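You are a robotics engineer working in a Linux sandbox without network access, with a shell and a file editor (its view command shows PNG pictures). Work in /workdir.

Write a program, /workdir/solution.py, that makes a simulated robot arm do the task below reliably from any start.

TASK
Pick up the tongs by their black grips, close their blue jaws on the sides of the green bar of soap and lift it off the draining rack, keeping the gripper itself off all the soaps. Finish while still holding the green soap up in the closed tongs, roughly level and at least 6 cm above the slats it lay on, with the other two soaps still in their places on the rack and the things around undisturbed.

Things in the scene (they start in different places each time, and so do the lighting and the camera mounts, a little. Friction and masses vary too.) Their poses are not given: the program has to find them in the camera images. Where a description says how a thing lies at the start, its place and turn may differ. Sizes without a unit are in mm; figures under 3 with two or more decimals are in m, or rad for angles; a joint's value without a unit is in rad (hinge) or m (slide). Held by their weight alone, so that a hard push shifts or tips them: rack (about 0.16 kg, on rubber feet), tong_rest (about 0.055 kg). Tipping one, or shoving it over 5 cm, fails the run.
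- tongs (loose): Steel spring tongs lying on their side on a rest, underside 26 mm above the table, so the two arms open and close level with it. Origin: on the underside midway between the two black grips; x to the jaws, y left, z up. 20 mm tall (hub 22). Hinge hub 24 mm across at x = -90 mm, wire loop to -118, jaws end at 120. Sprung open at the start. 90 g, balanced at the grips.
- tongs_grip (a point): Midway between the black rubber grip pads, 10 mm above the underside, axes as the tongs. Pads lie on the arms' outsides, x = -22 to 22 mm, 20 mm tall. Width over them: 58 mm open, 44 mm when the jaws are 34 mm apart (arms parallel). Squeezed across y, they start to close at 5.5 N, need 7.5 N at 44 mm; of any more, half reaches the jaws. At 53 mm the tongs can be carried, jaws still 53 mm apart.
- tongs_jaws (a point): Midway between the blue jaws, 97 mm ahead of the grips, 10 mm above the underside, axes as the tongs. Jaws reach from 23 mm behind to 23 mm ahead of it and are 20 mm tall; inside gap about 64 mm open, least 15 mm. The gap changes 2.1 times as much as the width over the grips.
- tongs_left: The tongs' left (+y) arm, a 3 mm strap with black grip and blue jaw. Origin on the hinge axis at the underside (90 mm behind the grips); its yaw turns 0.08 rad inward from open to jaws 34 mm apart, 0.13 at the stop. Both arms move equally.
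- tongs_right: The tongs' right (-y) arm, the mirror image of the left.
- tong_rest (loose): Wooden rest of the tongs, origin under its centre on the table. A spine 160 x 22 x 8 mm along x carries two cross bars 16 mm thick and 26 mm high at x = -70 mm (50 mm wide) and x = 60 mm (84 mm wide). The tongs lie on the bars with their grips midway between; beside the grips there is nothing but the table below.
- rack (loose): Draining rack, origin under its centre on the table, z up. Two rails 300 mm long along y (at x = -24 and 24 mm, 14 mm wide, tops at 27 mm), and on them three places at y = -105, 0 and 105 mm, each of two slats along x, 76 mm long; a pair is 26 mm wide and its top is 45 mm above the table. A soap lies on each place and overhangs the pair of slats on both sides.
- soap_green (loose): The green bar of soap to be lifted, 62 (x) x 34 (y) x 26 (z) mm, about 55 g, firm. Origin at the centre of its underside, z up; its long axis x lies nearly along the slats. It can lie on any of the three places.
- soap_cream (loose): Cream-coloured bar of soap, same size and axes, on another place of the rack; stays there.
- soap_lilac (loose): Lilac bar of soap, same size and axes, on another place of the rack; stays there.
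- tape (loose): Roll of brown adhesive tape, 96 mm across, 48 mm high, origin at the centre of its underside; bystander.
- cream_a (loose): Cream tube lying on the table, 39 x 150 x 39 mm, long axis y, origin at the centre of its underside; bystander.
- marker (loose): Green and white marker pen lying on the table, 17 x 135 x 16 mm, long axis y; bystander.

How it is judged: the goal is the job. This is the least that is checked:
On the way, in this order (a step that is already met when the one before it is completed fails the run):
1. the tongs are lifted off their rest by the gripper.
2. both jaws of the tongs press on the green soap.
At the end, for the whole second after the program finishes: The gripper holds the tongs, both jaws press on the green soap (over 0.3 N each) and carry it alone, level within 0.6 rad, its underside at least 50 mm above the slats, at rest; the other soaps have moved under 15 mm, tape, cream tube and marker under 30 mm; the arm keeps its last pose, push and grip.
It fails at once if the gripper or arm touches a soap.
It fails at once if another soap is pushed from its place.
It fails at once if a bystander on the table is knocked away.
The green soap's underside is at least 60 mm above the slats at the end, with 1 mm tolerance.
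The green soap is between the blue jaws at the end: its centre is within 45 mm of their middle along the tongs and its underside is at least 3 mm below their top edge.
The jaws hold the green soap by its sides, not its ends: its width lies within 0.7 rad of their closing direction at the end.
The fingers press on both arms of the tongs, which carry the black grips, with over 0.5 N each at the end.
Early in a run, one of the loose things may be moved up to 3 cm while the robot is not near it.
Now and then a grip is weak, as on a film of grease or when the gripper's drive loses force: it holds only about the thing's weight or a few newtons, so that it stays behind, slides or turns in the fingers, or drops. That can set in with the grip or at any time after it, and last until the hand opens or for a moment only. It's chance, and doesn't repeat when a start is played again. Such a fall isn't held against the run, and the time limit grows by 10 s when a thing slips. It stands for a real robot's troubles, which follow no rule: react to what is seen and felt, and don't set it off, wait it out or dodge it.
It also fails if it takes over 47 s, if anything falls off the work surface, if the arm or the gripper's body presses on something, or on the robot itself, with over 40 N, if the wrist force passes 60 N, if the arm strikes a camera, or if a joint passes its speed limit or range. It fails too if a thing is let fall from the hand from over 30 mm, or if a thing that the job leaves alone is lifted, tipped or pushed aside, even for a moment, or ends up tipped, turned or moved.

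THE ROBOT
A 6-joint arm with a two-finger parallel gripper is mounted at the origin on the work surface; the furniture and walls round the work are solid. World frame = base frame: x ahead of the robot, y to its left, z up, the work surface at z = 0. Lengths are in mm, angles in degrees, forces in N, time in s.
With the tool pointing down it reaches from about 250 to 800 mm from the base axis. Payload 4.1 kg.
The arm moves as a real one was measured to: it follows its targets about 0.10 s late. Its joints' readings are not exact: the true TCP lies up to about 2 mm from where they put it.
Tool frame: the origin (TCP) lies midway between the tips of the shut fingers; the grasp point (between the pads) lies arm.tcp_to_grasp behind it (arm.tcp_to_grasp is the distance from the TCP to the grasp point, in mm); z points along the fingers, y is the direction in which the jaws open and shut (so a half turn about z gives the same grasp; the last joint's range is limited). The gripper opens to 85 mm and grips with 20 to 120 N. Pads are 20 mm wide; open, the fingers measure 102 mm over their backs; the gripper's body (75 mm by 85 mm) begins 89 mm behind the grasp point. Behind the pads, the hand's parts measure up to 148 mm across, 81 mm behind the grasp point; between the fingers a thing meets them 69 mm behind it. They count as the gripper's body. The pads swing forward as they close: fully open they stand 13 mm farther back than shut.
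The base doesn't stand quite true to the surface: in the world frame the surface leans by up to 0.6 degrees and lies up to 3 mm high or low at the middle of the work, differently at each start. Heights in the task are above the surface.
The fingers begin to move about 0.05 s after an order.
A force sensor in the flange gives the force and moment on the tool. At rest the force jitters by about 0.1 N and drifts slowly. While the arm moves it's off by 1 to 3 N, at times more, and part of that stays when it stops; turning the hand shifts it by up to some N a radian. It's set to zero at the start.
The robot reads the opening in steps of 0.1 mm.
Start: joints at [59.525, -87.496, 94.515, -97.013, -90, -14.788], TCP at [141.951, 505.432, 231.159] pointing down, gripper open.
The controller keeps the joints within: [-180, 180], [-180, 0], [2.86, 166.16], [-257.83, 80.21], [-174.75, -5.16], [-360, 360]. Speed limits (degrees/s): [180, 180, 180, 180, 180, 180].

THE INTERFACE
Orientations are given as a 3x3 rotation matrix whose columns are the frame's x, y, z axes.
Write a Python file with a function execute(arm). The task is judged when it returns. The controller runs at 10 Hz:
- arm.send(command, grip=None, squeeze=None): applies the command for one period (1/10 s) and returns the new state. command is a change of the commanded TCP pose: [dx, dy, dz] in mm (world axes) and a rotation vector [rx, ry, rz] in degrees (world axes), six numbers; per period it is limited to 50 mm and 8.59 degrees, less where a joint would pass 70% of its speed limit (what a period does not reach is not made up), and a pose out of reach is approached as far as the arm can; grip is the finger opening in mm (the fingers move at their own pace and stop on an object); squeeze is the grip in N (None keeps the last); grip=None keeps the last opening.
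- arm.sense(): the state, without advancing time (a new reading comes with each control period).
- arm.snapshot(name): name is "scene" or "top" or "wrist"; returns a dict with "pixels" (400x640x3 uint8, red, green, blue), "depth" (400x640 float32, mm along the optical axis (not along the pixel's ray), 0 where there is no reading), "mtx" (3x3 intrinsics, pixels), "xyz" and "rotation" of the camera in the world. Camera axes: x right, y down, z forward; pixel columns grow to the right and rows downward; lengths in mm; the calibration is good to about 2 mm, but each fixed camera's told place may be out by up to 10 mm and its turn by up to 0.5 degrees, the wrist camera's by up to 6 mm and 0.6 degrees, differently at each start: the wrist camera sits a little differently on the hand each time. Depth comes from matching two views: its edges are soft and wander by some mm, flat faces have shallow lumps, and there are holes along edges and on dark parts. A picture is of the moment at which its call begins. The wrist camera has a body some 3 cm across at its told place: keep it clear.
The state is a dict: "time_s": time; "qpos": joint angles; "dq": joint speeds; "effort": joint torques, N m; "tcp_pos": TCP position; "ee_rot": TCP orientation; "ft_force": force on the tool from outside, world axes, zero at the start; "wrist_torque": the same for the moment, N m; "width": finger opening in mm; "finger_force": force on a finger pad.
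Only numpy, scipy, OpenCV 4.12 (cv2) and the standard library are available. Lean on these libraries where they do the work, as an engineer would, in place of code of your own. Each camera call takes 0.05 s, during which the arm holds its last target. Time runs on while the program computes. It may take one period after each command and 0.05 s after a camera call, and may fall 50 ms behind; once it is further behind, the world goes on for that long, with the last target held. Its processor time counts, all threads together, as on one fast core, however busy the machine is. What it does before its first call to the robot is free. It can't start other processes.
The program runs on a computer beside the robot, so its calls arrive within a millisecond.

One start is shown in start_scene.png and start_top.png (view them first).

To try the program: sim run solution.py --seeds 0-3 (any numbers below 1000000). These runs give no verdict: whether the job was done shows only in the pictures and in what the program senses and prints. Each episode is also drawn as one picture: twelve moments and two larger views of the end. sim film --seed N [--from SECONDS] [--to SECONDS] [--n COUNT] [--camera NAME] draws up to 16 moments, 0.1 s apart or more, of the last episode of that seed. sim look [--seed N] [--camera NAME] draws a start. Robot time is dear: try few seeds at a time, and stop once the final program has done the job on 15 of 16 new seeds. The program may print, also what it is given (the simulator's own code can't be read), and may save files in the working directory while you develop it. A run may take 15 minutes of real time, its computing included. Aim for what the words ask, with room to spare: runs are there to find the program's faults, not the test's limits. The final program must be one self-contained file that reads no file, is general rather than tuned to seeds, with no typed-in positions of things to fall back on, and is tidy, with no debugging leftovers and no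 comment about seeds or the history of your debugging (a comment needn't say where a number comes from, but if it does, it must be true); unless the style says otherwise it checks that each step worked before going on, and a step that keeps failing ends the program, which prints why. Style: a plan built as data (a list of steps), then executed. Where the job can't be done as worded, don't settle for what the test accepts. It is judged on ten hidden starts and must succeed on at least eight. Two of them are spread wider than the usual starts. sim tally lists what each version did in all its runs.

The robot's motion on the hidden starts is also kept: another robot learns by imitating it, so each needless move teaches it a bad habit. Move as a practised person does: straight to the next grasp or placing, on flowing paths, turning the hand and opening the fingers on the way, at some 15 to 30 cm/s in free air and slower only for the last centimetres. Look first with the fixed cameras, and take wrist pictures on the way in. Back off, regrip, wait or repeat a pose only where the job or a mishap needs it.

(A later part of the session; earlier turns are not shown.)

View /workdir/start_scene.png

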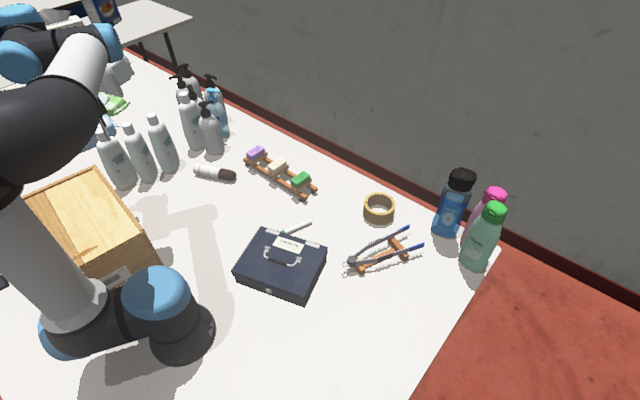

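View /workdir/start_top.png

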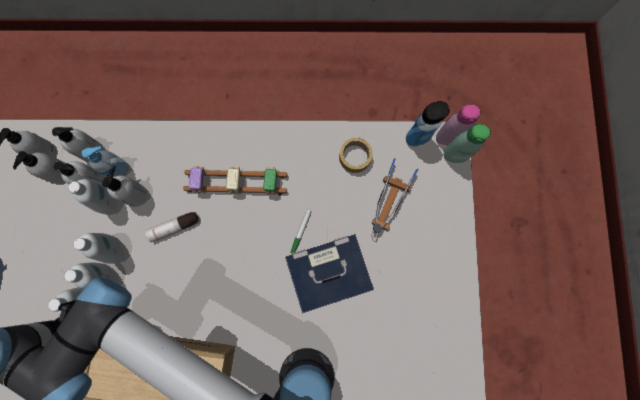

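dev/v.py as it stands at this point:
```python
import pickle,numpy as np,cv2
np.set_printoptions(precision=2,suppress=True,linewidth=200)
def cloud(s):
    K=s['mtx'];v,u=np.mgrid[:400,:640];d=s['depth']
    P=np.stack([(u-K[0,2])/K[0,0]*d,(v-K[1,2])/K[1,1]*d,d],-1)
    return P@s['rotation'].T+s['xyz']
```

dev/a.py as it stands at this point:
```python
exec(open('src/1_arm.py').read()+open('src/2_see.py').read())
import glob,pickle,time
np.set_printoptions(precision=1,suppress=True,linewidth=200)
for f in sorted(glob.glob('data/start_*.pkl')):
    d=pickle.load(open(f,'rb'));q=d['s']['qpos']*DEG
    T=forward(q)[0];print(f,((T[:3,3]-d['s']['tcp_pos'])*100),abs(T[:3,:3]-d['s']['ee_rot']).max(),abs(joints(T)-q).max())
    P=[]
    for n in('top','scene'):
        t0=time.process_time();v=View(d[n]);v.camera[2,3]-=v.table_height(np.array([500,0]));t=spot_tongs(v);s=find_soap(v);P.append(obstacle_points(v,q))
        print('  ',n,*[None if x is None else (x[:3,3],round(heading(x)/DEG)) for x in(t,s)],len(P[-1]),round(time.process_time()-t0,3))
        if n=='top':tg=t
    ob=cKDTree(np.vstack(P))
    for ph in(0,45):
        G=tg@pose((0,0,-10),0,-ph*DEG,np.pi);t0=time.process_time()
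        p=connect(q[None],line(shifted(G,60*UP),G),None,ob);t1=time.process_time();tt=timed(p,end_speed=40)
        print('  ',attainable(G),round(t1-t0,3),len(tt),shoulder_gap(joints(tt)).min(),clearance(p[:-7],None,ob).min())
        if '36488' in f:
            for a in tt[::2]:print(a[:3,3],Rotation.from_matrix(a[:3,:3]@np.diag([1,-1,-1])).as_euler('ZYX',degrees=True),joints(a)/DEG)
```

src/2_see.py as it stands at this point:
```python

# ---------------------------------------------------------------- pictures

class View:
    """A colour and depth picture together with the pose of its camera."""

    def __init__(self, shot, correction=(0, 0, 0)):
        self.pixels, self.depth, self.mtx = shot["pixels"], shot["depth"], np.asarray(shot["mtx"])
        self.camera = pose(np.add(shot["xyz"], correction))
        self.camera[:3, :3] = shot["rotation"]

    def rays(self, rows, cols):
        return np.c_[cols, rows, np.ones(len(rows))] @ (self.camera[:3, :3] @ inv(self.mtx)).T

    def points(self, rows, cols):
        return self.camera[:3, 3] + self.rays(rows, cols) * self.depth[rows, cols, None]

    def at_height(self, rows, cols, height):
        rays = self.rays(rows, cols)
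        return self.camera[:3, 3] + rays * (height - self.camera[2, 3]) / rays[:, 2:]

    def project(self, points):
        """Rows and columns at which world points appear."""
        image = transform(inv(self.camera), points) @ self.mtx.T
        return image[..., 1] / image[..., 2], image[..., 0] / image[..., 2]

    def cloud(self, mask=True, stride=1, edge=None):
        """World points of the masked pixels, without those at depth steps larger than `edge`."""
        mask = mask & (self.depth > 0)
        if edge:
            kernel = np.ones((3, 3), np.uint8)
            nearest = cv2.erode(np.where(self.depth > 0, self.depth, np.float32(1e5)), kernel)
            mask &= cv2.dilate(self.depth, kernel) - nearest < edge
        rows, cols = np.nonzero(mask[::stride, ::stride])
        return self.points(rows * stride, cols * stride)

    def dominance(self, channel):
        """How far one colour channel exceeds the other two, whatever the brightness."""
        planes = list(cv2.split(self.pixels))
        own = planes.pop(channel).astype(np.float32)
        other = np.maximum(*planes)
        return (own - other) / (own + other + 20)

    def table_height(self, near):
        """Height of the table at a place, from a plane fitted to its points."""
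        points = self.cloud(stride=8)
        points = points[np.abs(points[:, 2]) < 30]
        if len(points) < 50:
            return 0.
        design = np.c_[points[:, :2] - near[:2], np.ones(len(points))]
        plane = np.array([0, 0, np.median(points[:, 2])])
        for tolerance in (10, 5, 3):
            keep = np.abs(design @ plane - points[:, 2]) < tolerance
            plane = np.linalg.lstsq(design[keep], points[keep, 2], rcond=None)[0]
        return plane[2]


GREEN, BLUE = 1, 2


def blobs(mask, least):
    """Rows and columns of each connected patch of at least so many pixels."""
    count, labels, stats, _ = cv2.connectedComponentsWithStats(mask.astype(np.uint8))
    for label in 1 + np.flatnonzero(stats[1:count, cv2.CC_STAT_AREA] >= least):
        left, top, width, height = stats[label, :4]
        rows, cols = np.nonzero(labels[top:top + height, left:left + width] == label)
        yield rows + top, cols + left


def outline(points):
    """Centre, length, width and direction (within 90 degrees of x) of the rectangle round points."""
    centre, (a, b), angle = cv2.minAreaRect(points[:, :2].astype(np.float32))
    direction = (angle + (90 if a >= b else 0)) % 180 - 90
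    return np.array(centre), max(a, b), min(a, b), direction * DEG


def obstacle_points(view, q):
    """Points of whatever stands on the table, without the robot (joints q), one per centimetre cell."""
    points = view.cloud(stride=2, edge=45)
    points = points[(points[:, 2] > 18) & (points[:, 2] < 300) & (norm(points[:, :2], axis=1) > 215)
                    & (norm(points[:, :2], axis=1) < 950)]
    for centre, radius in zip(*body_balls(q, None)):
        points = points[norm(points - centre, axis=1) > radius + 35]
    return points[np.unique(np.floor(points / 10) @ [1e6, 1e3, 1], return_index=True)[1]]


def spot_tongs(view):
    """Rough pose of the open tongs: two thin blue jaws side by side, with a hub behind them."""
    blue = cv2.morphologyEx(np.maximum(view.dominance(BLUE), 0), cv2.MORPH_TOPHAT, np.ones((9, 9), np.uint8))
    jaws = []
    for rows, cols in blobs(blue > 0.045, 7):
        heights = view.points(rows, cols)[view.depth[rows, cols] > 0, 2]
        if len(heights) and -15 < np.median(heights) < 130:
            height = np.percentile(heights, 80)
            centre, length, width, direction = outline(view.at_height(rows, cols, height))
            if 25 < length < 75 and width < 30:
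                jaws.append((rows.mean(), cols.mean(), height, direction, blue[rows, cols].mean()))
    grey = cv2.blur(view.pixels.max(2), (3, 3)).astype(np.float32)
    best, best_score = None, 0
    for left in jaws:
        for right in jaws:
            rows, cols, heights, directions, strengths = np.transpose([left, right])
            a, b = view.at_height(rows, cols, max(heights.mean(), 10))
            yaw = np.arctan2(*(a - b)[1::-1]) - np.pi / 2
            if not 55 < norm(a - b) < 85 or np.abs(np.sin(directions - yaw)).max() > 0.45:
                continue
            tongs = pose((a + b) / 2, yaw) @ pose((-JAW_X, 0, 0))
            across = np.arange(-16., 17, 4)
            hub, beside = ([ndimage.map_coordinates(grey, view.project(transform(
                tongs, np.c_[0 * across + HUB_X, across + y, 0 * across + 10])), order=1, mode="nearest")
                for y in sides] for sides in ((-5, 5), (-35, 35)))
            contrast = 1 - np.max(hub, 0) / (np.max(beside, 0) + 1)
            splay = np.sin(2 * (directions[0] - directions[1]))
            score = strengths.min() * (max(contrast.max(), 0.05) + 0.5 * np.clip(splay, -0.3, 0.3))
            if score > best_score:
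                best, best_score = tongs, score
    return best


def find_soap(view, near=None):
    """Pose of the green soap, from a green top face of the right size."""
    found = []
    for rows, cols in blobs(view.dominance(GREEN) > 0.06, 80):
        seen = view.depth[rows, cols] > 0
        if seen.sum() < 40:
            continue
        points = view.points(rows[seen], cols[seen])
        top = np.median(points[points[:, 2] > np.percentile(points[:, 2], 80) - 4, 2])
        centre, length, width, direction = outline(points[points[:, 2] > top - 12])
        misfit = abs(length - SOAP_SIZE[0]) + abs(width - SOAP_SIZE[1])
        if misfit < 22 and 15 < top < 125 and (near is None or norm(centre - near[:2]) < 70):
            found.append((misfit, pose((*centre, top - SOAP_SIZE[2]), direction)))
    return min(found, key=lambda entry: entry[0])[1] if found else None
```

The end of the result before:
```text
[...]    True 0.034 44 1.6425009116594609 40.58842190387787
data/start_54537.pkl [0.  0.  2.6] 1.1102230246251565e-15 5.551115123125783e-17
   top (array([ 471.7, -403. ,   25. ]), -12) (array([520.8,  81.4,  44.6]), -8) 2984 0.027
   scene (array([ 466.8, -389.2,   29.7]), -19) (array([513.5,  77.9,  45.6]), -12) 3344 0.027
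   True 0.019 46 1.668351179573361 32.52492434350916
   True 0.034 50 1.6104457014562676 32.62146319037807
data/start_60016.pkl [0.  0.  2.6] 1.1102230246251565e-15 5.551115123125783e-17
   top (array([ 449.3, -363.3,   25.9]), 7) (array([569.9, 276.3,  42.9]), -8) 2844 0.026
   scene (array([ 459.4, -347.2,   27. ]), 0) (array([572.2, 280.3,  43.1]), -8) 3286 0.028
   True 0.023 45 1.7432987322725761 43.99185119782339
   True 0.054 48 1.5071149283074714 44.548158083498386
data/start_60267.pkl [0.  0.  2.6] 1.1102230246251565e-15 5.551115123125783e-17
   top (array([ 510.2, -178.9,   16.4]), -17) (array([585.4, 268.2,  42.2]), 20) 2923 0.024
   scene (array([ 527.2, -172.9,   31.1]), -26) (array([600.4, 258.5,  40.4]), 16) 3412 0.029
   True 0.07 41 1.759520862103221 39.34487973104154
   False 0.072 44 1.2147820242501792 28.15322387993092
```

```bash
cd /workdir; python3 - <<'E'
s=open('src/2_see.py').read()
s=s.replace("""        centre, length, width, direction = outline(points[points[:, 2] > top - 12])
""","""        face = np.ones(len(rows), bool)
        face[seen] = points[:, 2] > top - (8 if view.depth[rows, cols].max() < 700 else 40)
        centre, length, width, direction = outline(view.at_height(rows[face], cols[face], top - 4))
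""")
open('src/2_see.py','w').write(s)
E
cat > dev/pinch.py <<'E'
def choose(soap,held,pitch=5*DEG):
    r,y=[a.ravel()*DEG for a in np.meshgrid(np.arange(-30,30.1,1),np.arange(-14,14.1,.5))]
    T=soap@pose((0,0,15),y,pitch,r)@pose((-97,0,0))@inv(held)
    ok=attainable(T)&attainable(shifted(T,40*UP))
    c=np.where(ok,(r/DEG/10)**2+(y/DEG/5)**2,1e9);i=c.argmin()
    return (T[i],r[i]/DEG,y[i]/DEG) if ok[i] else (None,99,99)
E
cat > dev/a.py <<'E'
exec(open('src/1_arm.py').read()+open('dev/pinch.py').read())
for ph in(0,45):
  held=inv(pose((0,0,-12) if ph==0 else (10,0,-3),0,-ph*DEG,np.pi))
  for g in(-12,0,12):
    for x in(500,590,680):
        print(ph,g,x,' '.join('%3d/%3d'%choose(pose((x,y,45),g*DEG),held)[1:] for y in range(-60,381,40)))
E
python3 dev/a.py
cat src/1_arm.py src/2_see.py dev/pinch.py > dev/probe5.py; cat >> dev/probe5.py <<'E'
import pickle
np.set_printoptions(precision=1,suppress=True,linewidth=200)
def execute(arm):
    log=[]
    def snap(n):
        s=arm.sense();sh=arm.snapshot(n);log.append((n,sh,s));pickle.dump(log[-1],open(f'/workdir/data/p5_{len(log):02d}.pkl','wb'));return View(sh,s['ee_rot']@[3.7,-1.3,0] if n=='wrist' else 0)
    q=arm.sense()['qpos']*DEG;cur=[forward(q)[0]]
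    V=[snap(n) for n in('top','scene')];snap('wrist')
    for v in V:v.camera[2,3]-=v.table_height(np.array([500,0]))
    ob=cKDTree(np.vstack([obstacle_points(v,q) for v in V]));t=spot_tongs(V[0]);t[2,3]=36;soap=find_soap(V[0])
    def run(P,pr=True,**k):
        for T in P:
            d=difference(cur[0],T);d[3:]/=DEG;s=arm.send(d,**k);cur[0]=T
            if pr:print('%.2f'%s['time_s'],s['tcp_pos'],s['ft_force'],s['wrist_torque']*1000,'w %.1f f %.1f e %.1f gap %.1f'%(s['width'],s['finger_force'],s['effort'][0],shoulder_gap(s['qpos']*DEG)))
    H=pose((0,0,3),0,-45*DEG,np.pi)@pose((-10,0,4))
    run(timed(connect(q[None],joints(shifted(t@H,80*UP))[None],None,ob)),False);run(cur*2)
    v=snap('wrist');z=v.table_height(t[:3,3]);J=[]
    for r,c in blobs(v.dominance(BLUE)>.12,100):
        m=v.depth[r,c]>0;P=v.points(r[m],c[m]);P=P[(P[:,2]>z+30)&(P[:,2]<z+55)]
        if len(P)>30 and norm(P.mean(0)-transform(t,[97,0,0]))<65:J.append(outline(P)[0]);print(outline(P))
    a,b=sorted(J,key=lambda p:-p[1]);t=pose((*(a+b)/2,z+36),np.arctan2(*(a-b)[::-1])-np.pi/2)@pose((-97,0,0));print(z,t[:3,3],heading(t)/DEG)
    run(timed(line(cur[0],shifted(t@H,45*UP))));snap('wrist')
    run(timed(line(cur[0],t@H),end_speed=40));run(cur*8,grip=55,squeeze=20);snap('wrist')
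    run(timed(line(cur[0],shifted(cur[0],60*UP)),60));snap('wrist')
    T,r,y=choose(soap,inv(H));print(r,y)
    run(timed(connect(joints(cur[0])[None],joints(shifted(T,70*UP))[None],inv(H),ob)));run(cur*2)
    soap=find_soap(snap('wrist'));T,r,y=choose(soap,inv(H));print(soap[:3,3],heading(soap)/DEG,r,y)
    run(timed(connect(joints(cur[0])[None],line(shifted(T,35*(T@inv(H))[:3,2]),T),inv(H),cKDTree([[0,0,-500]])),end_speed=40));run(cur);snap('wrist')
    run(cur*8,grip=30,squeeze=30);snap('wrist')
    run(timed(line(cur[0],shifted(cur[0],85*UP)),50));run(cur*3);snap('wrist');snap('scene');snap('top')
E
sim run dev/probe5.py --seeds 2; cat > dev/show.py <<'E'
from v import *
import glob,sys
L=[pickle.load(open(f,'rb')) for f in sorted(glob.glob(f'data/{sys.argv[1]}_*.pkl'))][3:]
I=[l[1]['pixels'][...,::-1].copy() for l in L]
for i,l in zip(I,L):cv2.putText(i,'%.2f'%l[2]['time_s'],(5,20),0,.7,(0,0,255),2)
I+=[I[0]*0]*2
cv2.imwrite('pics/m.png',np.vstack([np.hstack(I[i:i+3]) for i in range(0,len(L),3)]))
E
python3 dev/show.py p5
```

View /workdir/pics/m.png

```text
0 -12 500  14/  2 -13/  0  -6/  0   0/  0   4/  0  11/  2  19/  2 -12/  0  -3/  0   0/  0   0/  0   0/  0
0 -12 590 -13/  0  -6/  0   0/  0   2/  0   9/  0  17/  0  25/  1 -24/  0 -14/  0  -5/  0   0/  0   0/  0
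0 -12 680  -4/  0   0/  0   0/  0   7/  0  14/  0  22/  3  29/  6  99/ 99 -27/  0 -17/  0  -8/  0   0/  0
0 0 500  12/  2 -16/ -1  -9/  0  -1/  0   1/  0   9/  0  17/  0 -13/  0  -5/  0   0/  0   0/  0   0/  0
0 0 590 -16/ -2  -9/  0  -2/  0   0/  0   6/  1  14/  1  23/  0 -23/  0 -14/  0  -7/  0   0/  0   0/  0
0 0 680  -7/  0   0/  0   0/  0   5/  0  12/  1  20/  3  29/  1  99/ 99 -26/  0 -18/  0 -10/  0  -2/  0
0 12 500  11/  0  20/  0 -12/ -1  -4/  0   0/  0   7/  0  14/  1 -14/  0  -7/ -1  -1/  0   0/  0   0/  0
0 12 590  17/  0 -13/ -1  -5/  0   0/  0   4/  0  13/  0  22/  0 -24/  0 -16/ -2  -9/  0  -2/  0   0/  0
0 12 680 -11/  0  -2/  0   0/  0   2/  0  10/  2  20/  0  29/  0  99/ 99 -26/ -3 -19/  0 -11/ -1  -4/ -1
45 -12 500  99/ 99  99/ 99 -29/-12 -21/ -6 -10/ -4  -2/ -1   0/  0   0/  0   0/  0   0/  0   0/  0   0/  0
45 -12 590   9/  2  -7/ -3  -1/  0   4/  1  11/  4 -12/ -2  -2/ -1   0/  0   0/  0   0/  0   0/  0   0/  0
45 -12 680  -8/ -3  -2/ -1   1/  0   7/  3  16/  4 -22/ -6 -12/ -3  -2/ -1   0/  0   0/  0   0/  0   0/  0
45 0 500  18/  9  23/ 11  27/ 14 -29/-11 -21/ -7 -12/ -5  -6/ -1   0/  0   0/  0   0/  0   0/  0   0/  0
45 0 590   0/  0   5/  1 -11/ -4  -4/ -2   0/  0   7/  3 -12/ -5  -6/ -1   0/  0   0/  0   0/  0   0/  0
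45 0 680   5/  1  13/  4  -6/ -2   0/  0   4/  1  12/  3  20/  6 -14/ -4  -6/ -1   0/  0   0/  0   0/  0
45 12 500   8/  3  12/  5  18/  6  20/ 10  24/ 11 -22/-11 -14/ -7  -8/ -3  -2/  0   0/  0   0/  0   0/  0
45 12 590   0/  0   0/  0   3/  0  13/  3  -8/ -3  -1/  0   5/  1  13/  4  -8/ -3  -2/  0   0/  0   0/  0
45 12 680   0/  0   2/  1  12/  3  -9/ -4  -2/ -1   1/  0   8/  3  18/  5 -16/ -6 -10/ -2  -2/ -1   0/  0
seed 2: ran (15.55 s)
  peaks (forces smoothed over 0.04 s; joint_speed as a share of its limit): {'wrist_N': 3.38, 'joint_speed': 0.36}
  printed:
    4.15 [ 512.2 -264.3  108.8] [-2.4 -1.6 -0.5] [-312.1 1177.3  -31.3] w 85.4 f 0.0 e 1.9 gap 53.4
    4.25 [ 512.2 -264.7  109. ] [-2.1 -1.1 -0.3] [-303.7 1154.6  -21.6] w 85.4 f 0.0 e 0.0 gap 53.6
    (array([ 592.7, -203.4]), 51.88761520385742, 6.887704849243164, 0.3121759094266564)
    (array([ 608.1, -271.8]), 50.52277374267578, 4.6762590408325195, 0.14392117011524672)
    -1.181394643144551 [ 505.8 -258.9   34.8] 12.702700933001429
    4.40 [ 512.1 -264.7  108.4] [-0.8 -0.9  0.2] [-304.6 1125.6  -11.4] w 85.4 f 0.0 e -0.4 gap 53.7
    4.50 [ 510.9 -264.3  104.3] [-2.5 -0.1  0.8] [-292.7 1086.5  -46.2] w 85.4 f 0.0 e -0.6 gap 53.9
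    4.60 [ 508.3 -263.1   95.3] [-1.  -2.   0.1] [-272.5 1097.4  -18.4] w 85.4 f 0.0 e -0.6 gap 54.5
    4.70 [ 504.9 -261.4   83.8] [-1.3 -1.9 -0.4] [-250.4 1219.7   14.2] w 85.4 f 0.0 e 0.1 gap 55.2
    4.80 [ 502.6 -260.2   76.1] [-1.5 -0.9 -1. ] [-257.4 1236.2    7.3] w 85.4 f 0.0 e 0.3 gap 55.7
    4.95 [ 501.7 -259.9   72.1] [-1.9 -1.2 -0.3] [-242.6 1150.5   -9.8] w 85.4 f 0.0 e -0.3 gap 55.9
    5.05 [ 501.8 -260.    67.1] [-2.4 -1.6  0.3] [-242.1 1100.3  -27.4] w 85.4 f 0.0 e -0.5 gap 56.0
    5.15 [ 501.7 -260.    57.9] [-2.1 -1.9 -0.4] [-251. 1164.  -14.] w 85.4 f 0.0 e -0.2 gap 56.1
    5.25 [ 501.7 -259.9   48.9] [-1.5 -1.1 -0.7] [-251.2 1179.5  -13.5] w 85.4 f 0.0 e -0.1 gap 56.2
    5.35 [ 501.7 -259.8   41.4] [-2.6 -1.  -0.1] [-260.8 1175.7  -29.7] w 85.4 f 0.0 e -0.1 gap 56.3
    5.45 [ 501.7 -259.9   35.4] [-1.7 -1.6 -0.9] [-250.9 1174.2  -23.6] w 85.4 f 0.0 e -0.1 gap 56.4
    5.55 [ 501.6 -259.8   30.8] [-2.1 -1.7 -0.4] [-263.4 1183.   -17.2] w 85.4 f 0.0 e -0.1 gap 56.4
    5.65 [ 501.6 -259.8   28.3] [-1.5 -1.  -1. ] [-266.1 1186.5   -8.3] w 79.5 f 0.0 e -0.0 gap 56.5
    5.75 [ 501.6 -259.8   27.9] [-1.6 -2.  -0.1] [-267.4 1171.2  -21.5] w 64.5 f 0.0 e -0.2 gap 56.5
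    5.85 [ 501.9 -259.9   28.2] [-2.2 -2.   3.6] [-62.7 504.8  25.7] w 55.2 f 6.5 e -0.2 gap 56.5
    5.95 [ 501.9 -260.    28.2] [-2.2 -1.4  3.4] [-58.8 497.5   7.1] w 55.1 f 6.5 e -0.3 gap 56.5
    6.05 [ 501.9 -259.9   28.2] [-2.3 -1.5  3.4] [-79.9 509.6   6. ] w 55.1 f 6.5 e -0.3 gap 56.5
    6.15 [ 501.9 -259.9   28.2] [-1.9 -1.4  3.4] [-65.2 514.7  14.6] w 55.1 f 6.5 e -0.2 gap 56.5
    6.25 [ 501.9 -259.9   28.2] [-1.8 -1.8  3.1] [-64.  511.9  -1. ] w 55.1 f 6.5 e -0.2 gap 56.5
    6.35 [ 501.9 -259.9   28.2] [-2.  -1.4  3.5] [-78.2 515.5  13.1] w 55.1 f 6.5 e -0.2 gap 56.5
    6.50 [ 501.6 -259.8   28.6] [-2.6 -2.1 -1.9] [-308.1 1404.6  -17.5] w 55.1 f 6.0 e -0.0 gap 56.4
    6.60 [ 501.6 -259.7   32. ] [-2.7 -1.9 -2.2] [-302.7 1412.1  -22.3] w 55.1 f 6.0 e 0.0 gap 56.4
    6.70 [ 501.6 -259.8   39.3] [-1.1 -1.4 -2.5] [-292.1 1393.9   -7.2] w 55.1 f 6.0 e -0.0 gap 56.3
    6.80 [ 501.6 -259.8   49.9] [-0.6 -1.1 -2.4] [-296.8 1403.5  -16.2] w 55.1 f 6.0 e 0.0 gap 56.2
    6.90 [ 501.7 -259.9   63.7] [-2.4 -1.6 -1.9] [-286.  1358.3  -34.1] w 55.1 f 6.0 e -0.2 gap 56.0
    7.00 [ 501.7 -260.    76.6] [-1.5 -1.9 -0.8] [-277.6 1296.6  -23. ] w 55.1 f 6.0 e -0.5 gap 55.9
    7.10 [ 501.7 -260.    84.6] [-2.3 -1.3 -0.7] [-276.5 1283.6  -20.5] w 55.1 f 6.0 e -0.5 gap 55.8
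    0.0 0.0
    7.25 [ 502.5 -259.4   87.8] [-3.3 -1.5 -1.4] [-311.9 1381.4  -34.9] w 55.1 f 6.0 e 1.6 gap 55.3
    7.35 [ 506.8 -256.6   87.7] [-3.1 -0.9 -1.7] [-347.4 1429.2  -49.8] w 55.1 f 6.0 e 3.4 gap 53.2
    7.45 [ 517.  -250.3   87.7] [-2.9 -2.1 -2. ] [-339.5 1410.9  -59.3] w 55.1 f 6.0 e 3.6 gap 48.6
    7.55 [ 533.3 -240.    87.5] [-2.9 -2.1 -0.7] [-365.5 1391.1  -61. ] w 55.1 f 6.0 e 3.2 gap 41.7
    7.65 [ 555.  -226.2   87.2] [-2.4 -2.6 -1.6] [-332.  1317.3  -42.3] w 55.1 f 6.0 e 0.6 gap 33.5
    7.75 [ 578.9 -210.8   86.9] [-2.  -1.7 -2.6] [-304.2 1259.1  -27.8] w 55.1 f 6.0 e -1.2 gap 25.7
    7.85 [ 603.2 -195.1   86.8] [-3.2 -2.2 -1.7] [-297.8 1222.   -36.4] w 55.1 f 6.0 e -1.4 gap 19.2
    7.95 [ 627.4 -179.3   87. ] [-2.9 -2.1 -1.4] [-282.7 1221.8  -34.4] w 55.1 f 6.0 e -1.4 gap 13.9
    8.05 [ 651.6 -163.3   87.4] [-1.9 -0.9 -0.2] [-269.  1198.   -28.3] w 55.1 f 6.0 e -1.3 gap 9.7
    8.15 [ 675.3 -146.8   87.3] [-1.4 -2.7 -0.7] [-256.1 1182.9  -42.9] w 55.1 f 6.0 e -1.1 gap 6.6
    8.25 [ 698.6 -129.6   86.1] [-1.7 -1.  -0.8] [-233.4 1171.2  -33. ] w 55.1 f 6.0 e -1.0 gap 4.3
    8.35 [ 720.7 -111.4   83.8] [-1.8 -1.2 -0.7] [-226.5 1164.2  -49.3] w 55.1 f 6.0 e -0.2 gap 2.8
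    8.45 [739.9 -92.6  80.4] [-0.5 -2.2 -1.3] [-134.2 1119.7   -7.3] w 55.1 f 6.0 e -3.1 gap 1.9
    8.55 [752.2 -75.8  75.2] [-0.7 -1.3 -2.1] [-112.3 1123.9  -27.5] w 55.1 f 6.0 e -1.4 gap 1.6
    8.65 [754.  -59.7  71.5] [-0.3 -2.2 -1.6] [-125.8 1137.   -57. ] w 55.1 f 6.0 e 1.2 gap 1.6
    8.75 [744.6 -41.7  71.3] [ 0.2 -1.4 -2.9] [  10.1 1088.6    8.4] w 55.1 f 6.0 e -2.7 gap 1.8
    8.85 [725.4 -24.3  74.1] [-2.  -0.8 -0.9] [  70.3 1120.4   24.2] w 55.1 f 6.0 e -3.6 gap 2.0
    8.95 [701.6  -9.7  79. ] [-2.8 -0.8 -1.8] [  92.2 1128.1    5.5] w 55.1 f 6.0 e -2.3 gap 2.1
    9.05 [676.4   3.   84.6] [-1.3 -1.8 -0.6] [  69.3 1109.9    1.3] w 55.1 f 6.0 e -1.3 gap 2.0
    9.15 [650.6  14.6  90.7] [-0.6 -1.9 -1.8] [  87.3 1102.8    1.5] w 55.1 f 6.0 e -0.7 gap 2.0
    9.25 [624.7  25.6  97.2] [-1.2 -0.5 -1.5] [  82.7 1091.3   -6. ] w 55.1 f 6.0 e -0.3 gap 1.9
    9.35 [598.8  36.3 104.2] [-1.2 -0.7 -0. ] [  65.7 1070.9  -11.9] w 55.1 f 6.0 e -0.1 gap 1.8
    9.45 [573.   47.  111.8] [-1.7 -1.2 -0.8] [  82.9 1077.1  -12.9] w 55.1 f 6.0 e -0.3 gap 1.8
    9.55 [547.4  57.6 120.1] [-1.1 -0.8 -1.7] [  79.4 1087.7  -10.1] w 55.1 f 6.0 e -0.1 gap 1.9
    9.65 [522.2  68.3 129.5] [-1.  -2.3 -0.7] [  78.3 1093.1   -3. ] w 55.1 f 6.0 e 0.1 gap 2.0
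    9.75 [497.7  79.3 140.2] [-1.8 -1.8 -0.9] [  66.3 1110.7  -28.8] w 55.1 f 6.0 e 0.5 gap 2.3
    9.85 [473.9  90.9 151.8] [-1.8 -1.4 -1.9] [  94.7 1131.2   -3.4] w 55.1 f 6.0 e 0.9 gap 2.9
    9.95 [450.8 103.5 163.6] [-2.1 -1.7 -1.2] [  74.  1167.4  -23.8] w 55.1 f 6.0 e 1.9 gap 3.9
    10.05 [429.8 117.2 174.5] [-2.2 -1.3 -0.3] [  83.5 1240.9  -25.8] w 55.1 f 6.0 e 1.3 gap 2.9
    10.15 [414.8 131.1 182.5] [-3.9 -1.8 -1.3] [  77.4 1294.6  -45.2] w 55.1 f 6.0 e 1.0 gap 1.9
    10.25 [408.6 145.4 185.5] [-3.6 -2.6 -0.9] [  96.5 1296.1  -47.6] w 55.1 f 6.0 e -2.3 gap 1.6
    10.35 [412.3 160.8 183.2] [-3.8 -2.  -1. ] [ 123.7 1304.6  -52.8] w 55.1 f 6.0 e -4.5 gap 2.3
    10.45 [425.3 177.7 175.4] [-3.9 -1.1 -0.7] [ 160.7 1287.7  -45.3] w 55.1 f 6.0 e -4.7 gap 3.5
    10.55 [443.5 193.9 163.9] [-2.3 -0.7 -1.6] [ 247.8 1241.    13.6] w 55.1 f 6.0 e -3.5 gap 4.7
    10.65 [460.9 207.1 152.5] [-1.2  0.  -1.8] [ 292.9 1214.8   26.8] w 55.1 f 6.0 e -1.9 gap 5.5
    10.75 [473.9 216.1 144.1] [-1.6 -0.8 -1.8] [ 305.  1208.6   47.3] w 55.1 f 6.0 e -1.0 gap 6.0
    10.85 [481.5 221.2 139.1] [-2.3 -1.3 -1.6] [ 325.7 1199.3   31.5] w 55.1 f 6.0 e -0.6 gap 6.3
    10.95 [484.5 223.1 137.3] [-1.8 -1.4 -1.6] [ 305.5 1198.4   27.5] w 55.1 f 6.0 e -0.3 gap 6.4
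    11.05 [484.9 223.4 137.2] [-2.2 -1.6 -1.3] [ 270.1 1227.6    3.9] w 55.1 f 6.0 e -0.1 gap 6.4
    [576.5 201.5  48.5] -11.819221496582031 0.0 0.0
    11.20 [485.  223.4 136.4] [-2.4 -0.9 -0.3] [ 266.7 1184.8   -6. ] w 55.1 f 6.0 e -0.2 gap 6.4
    11.30 [484.4 223.1 131.4] [-2.3 -1.  -0. ] [ 261.6 1142.3    4.3] w 55.1 f 6.0 e -0.4 gap 6.3
    11.40 [482.9 222.5 120.4] [-2.3 -0.9 -0.3] [ 256.4 1167.1  -13.4] w 55.1 f 6.0 e -0.2 gap 6.1
    11.50 [481.  221.9 107. ] [-2.8 -1.4 -1.5] [ 266.5 1268.1  -23.1] w 55.1 f 6.0 e 0.1 gap 5.9
    11.60 [479.8 221.8  95.4] [-2.9 -1.  -1.3] [ 265.5 1264.7  -20.7] w 55.1 f 6.0 e 0.1 gap 5.8
    11.70 [478.9 221.9  86.2] [-2.6 -1.3 -1.2] [ 276.9 1258.5   -0.2] w 55.1 f 6.0 e -0.0 gap 5.7
    11.80 [478.3 222.   78.7] [-2.8 -0.5 -0.4] [ 259.6 1258.4   -5.1] w 55.1 f 6.0 e -0.0 gap 5.6
    11.90 [477.8 222.1  72.7] [-2.5 -1.3 -0.6] [ 263.9 1244.9   -7.8] w 55.1 f 6.0 e -0.1 gap 5.5
    12.00 [477.4 222.2  68.2] [-1.8 -1.5 -1.1] [ 258.3 1244.7    4.5] w 55.1 f 6.0 e -0.0 gap 5.4
    12.10 [477.1 222.2  65.7] [-2.4 -1.  -2. ] [ 276.9 1275.5  -14.2] w 55.1 f 6.0 e 0.0 gap 5.4
    12.25 [477.1 222.3  65.3] [-2.1 -0.8 -1.7] [ 275.5 1205.7  -24.5] w 49.1 f 7.8 e -0.1 gap 5.4
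    12.35 [477.1 222.3  65.3] [-1.9 -1.1 -1.7] [ 278.  1235.7   -3.4] w 42.2 f 33.0 e -0.0 gap 5.4
    12.45 [477.1 222.3  65.3] [-2.2 -1.  -1.8] [ 274.2 1231.6   -5.1] w 42.2 f 33.0 e -0.1 gap 5.4
    12.55 [477.1 222.3  65.3] [-2.3 -1.2 -1.8] [ 276.9 1236.5  -11.3] w 42.2 f 33.0 e -0.0 gap 5.4
    12.65 [477.1 222.3  65.3] [-2.4 -1.  -1.7] [ 274.3 1229.9  -11.8] w 42.2 f 33.0 e -0.1 gap 5.4
    12.75 [477.1 222.3  65.3] [-2.2 -0.9 -1.8] [ 277.7 1232.4   -7.5] w 42.2 f 33.0 e -0.0 gap 5.4
    12.85 [477.1 222.3  65.3] [-2.4 -1.  -1.5] [ 284.5 1240.7  -10.9] w 42.2 f 33.0 e -0.0 gap 5.4
    12.95 [477.1 222.3  65.3] [-2.  -1.2 -1.6] [ 274.5 1231.8   -6.7] w 42.2 f 33.0 e -0.0 gap 5.4
    13.10 [477.1 222.2  66. ] [-2.2 -1.1 -1.7] [ 303.9 1419.6   -7.8] w 42.2 f 32.9 e 0.1 gap 5.4
    13.20 [477.  222.2  69.7] [-2.8 -0.9 -2.9] [ 309.  1398.   -30.5] w 42.2 f 32.9 e 0.2 gap 5.5
    13.30 [477.  222.2  76.8] [-2.8 -0.6 -2.1] [ 310.2 1402.9  -15.1] w 42.2 f 32.9 e 0.1 gap 5.7
    13.40 [477.1 222.2  87.5] [-2.3 -1.4 -2.3] [ 311.  1417.5  -11.5] w 42.2 f 32.9 e 0.2 gap 5.9
    13.50 [477.2 222.3 102.8] [-2.3 -1.3 -2.6] [ 315.9 1420.4  -17.4] w 42.2 f 32.9 e 0.2 gap 6.2
    13.60 [477.4 222.4 121.5] [-2.6 -1.3 -1.8] [ 295.6 1327.1   -3.5] w 42.2 f 32.9 e -0.2 gap 6.5
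    13.70 [477.4 222.4 137.2] [-3.  -2.1 -1.5] [ 281.5 1285.2  -11.8] w 42.2 f 32.9 e -0.4 gap 6.8
    13.80 [477.3 222.4 146.6] [-2.4 -1.3 -1.3] [ 287.6 1285.2   -5.1] w 42.2 f 32.9 e -0.4 gap 6.9
    13.90 [477.2 222.3 150. ] [-2.  -0.8 -1.5] [ 292.8 1316.4  -14.6] w 42.2 f 32.9 e -0.2 gap 7.0
    14.00 [477.1 222.3 150.3] [-2.4 -1.2 -2.5] [ 299.9 1355.4  -12.2] w 42.2 f 32.9 e -0.1 gap 7.0
    14.10 [477.1 222.3 150.3] [-2.1 -1.  -2.2] [ 310.8 1361.8  -18.3] w 42.2 f 32.9 e -0.0 gap 7.0
seed 2 drawn, picture: /workdir/pics/film_16_2.png
1 run
```

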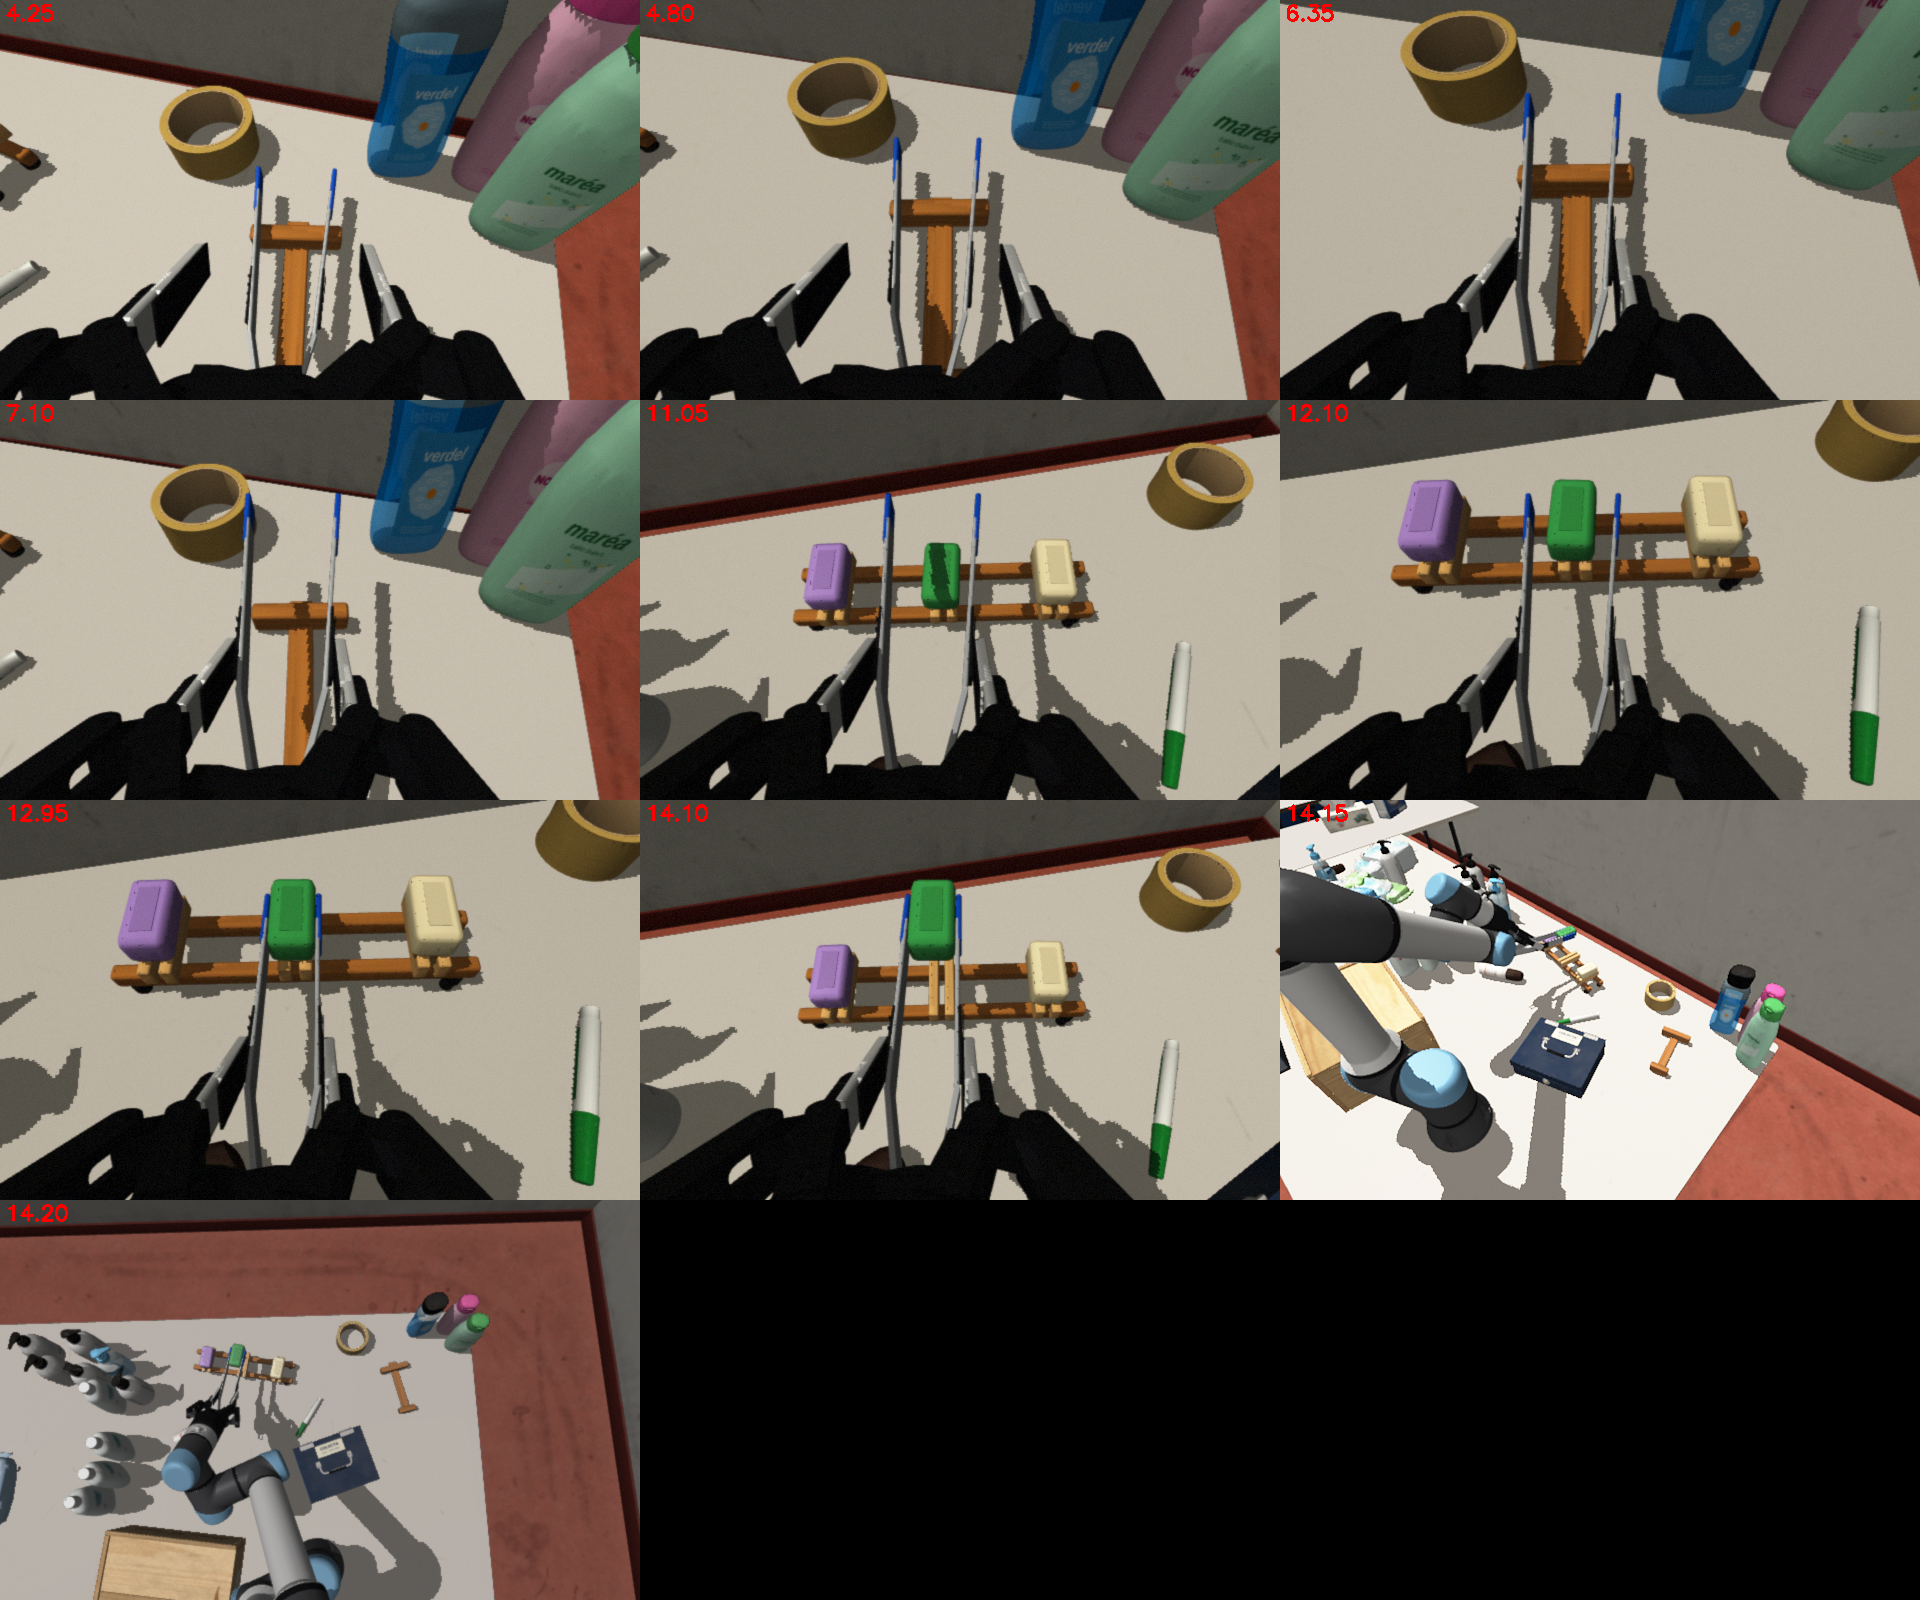

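```bash
cd /workdir; cat > dev/a.py <<'E'
exec(open('src/1_arm.py').read()+open('src/2_see.py').read())
import pickle
H=pose((0,0,3),0,-45*DEG,np.pi)@pose((-10,0,4));rows=[]
for k in(4,7,11):
    n,sh,s=pickle.load(open(f'data/p5_{k:02d}.pkl','rb'));v=View(sh,s['ee_rot']@[3.7,-1.3,0])
    T=forward(s['qpos']*DEG)[0]@inv(H) if k>5 else pose((505.8,-258.9,34.8),12.7*DEG)
    print(inv(forward(s['qpos']*DEG)[0])@View(sh).camera)
    r,c=np.nonzero(v.depth>0);P=transform(inv(T),v.points(r,c));m=(abs(P[:,1])<45)&(abs(P[:,0])<135)&(abs(P[:,2])<30)
    im=np.full((620,1100,3),(200,255,255),'u1')
    for p,col in zip(P[m],v.pixels[r,c][m]):
        cv2.circle(im,(int(560+4*p[0]),int(200-4*p[1])),1,col[::-1].tolist(),-1);cv2.circle(im,(int(560+4*p[0]),int(520-4*p[2])),1,col[::-1].tolist(),-1)
    im[::40]//=2;im[:,::40]//=2
    rows.append(np.hstack([im,cv2.resize(v.pixels[70:380,200:400,::-1],None,fx=2,fy=2,interpolation=0)]))
cv2.imwrite('pics/m.png',np.vstack(rows))
E
python3 dev/a.py
```

View /workdir/pics/m.png

```text
[[ 6.52649730e-04 -9.68048433e-01 -2.50762449e-01  7.61587083e+01]
 [ 9.99998558e-01  1.02495892e-03 -1.35411456e-03  2.17713909e+01]
 [ 1.56786968e-03 -2.50761204e-01  9.68047706e-01 -1.89324828e+02]
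 [ 0.00000000e+00  0.00000000e+00  0.00000000e+00  1.00000000e+00]]
[[ 6.47812486e-04 -9.68048301e-01 -2.50762971e-01  7.61579672e+01]
 [ 9.99998560e-01  1.02049875e-03 -1.35618318e-03  2.17708255e+01]
 [ 1.56875412e-03 -2.50761731e-01  9.68047568e-01 -1.89324230e+02]
 [ 0.00000000e+00  0.00000000e+00  0.00000000e+00  1.00000000e+00]]
[[ 6.50555627e-04 -9.68048658e-01 -2.50761586e-01  7.61553811e+01]
 [ 9.99998552e-01  1.02417174e-03 -1.35943228e-03  2.17688349e+01]
 [ 1.57281952e-03 -2.50760338e-01  9.68047922e-01 -1.89322634e+02]
 [ 0.00000000e+00  0.00000000e+00  0.00000000e+00  1.00000000e+00]]
```

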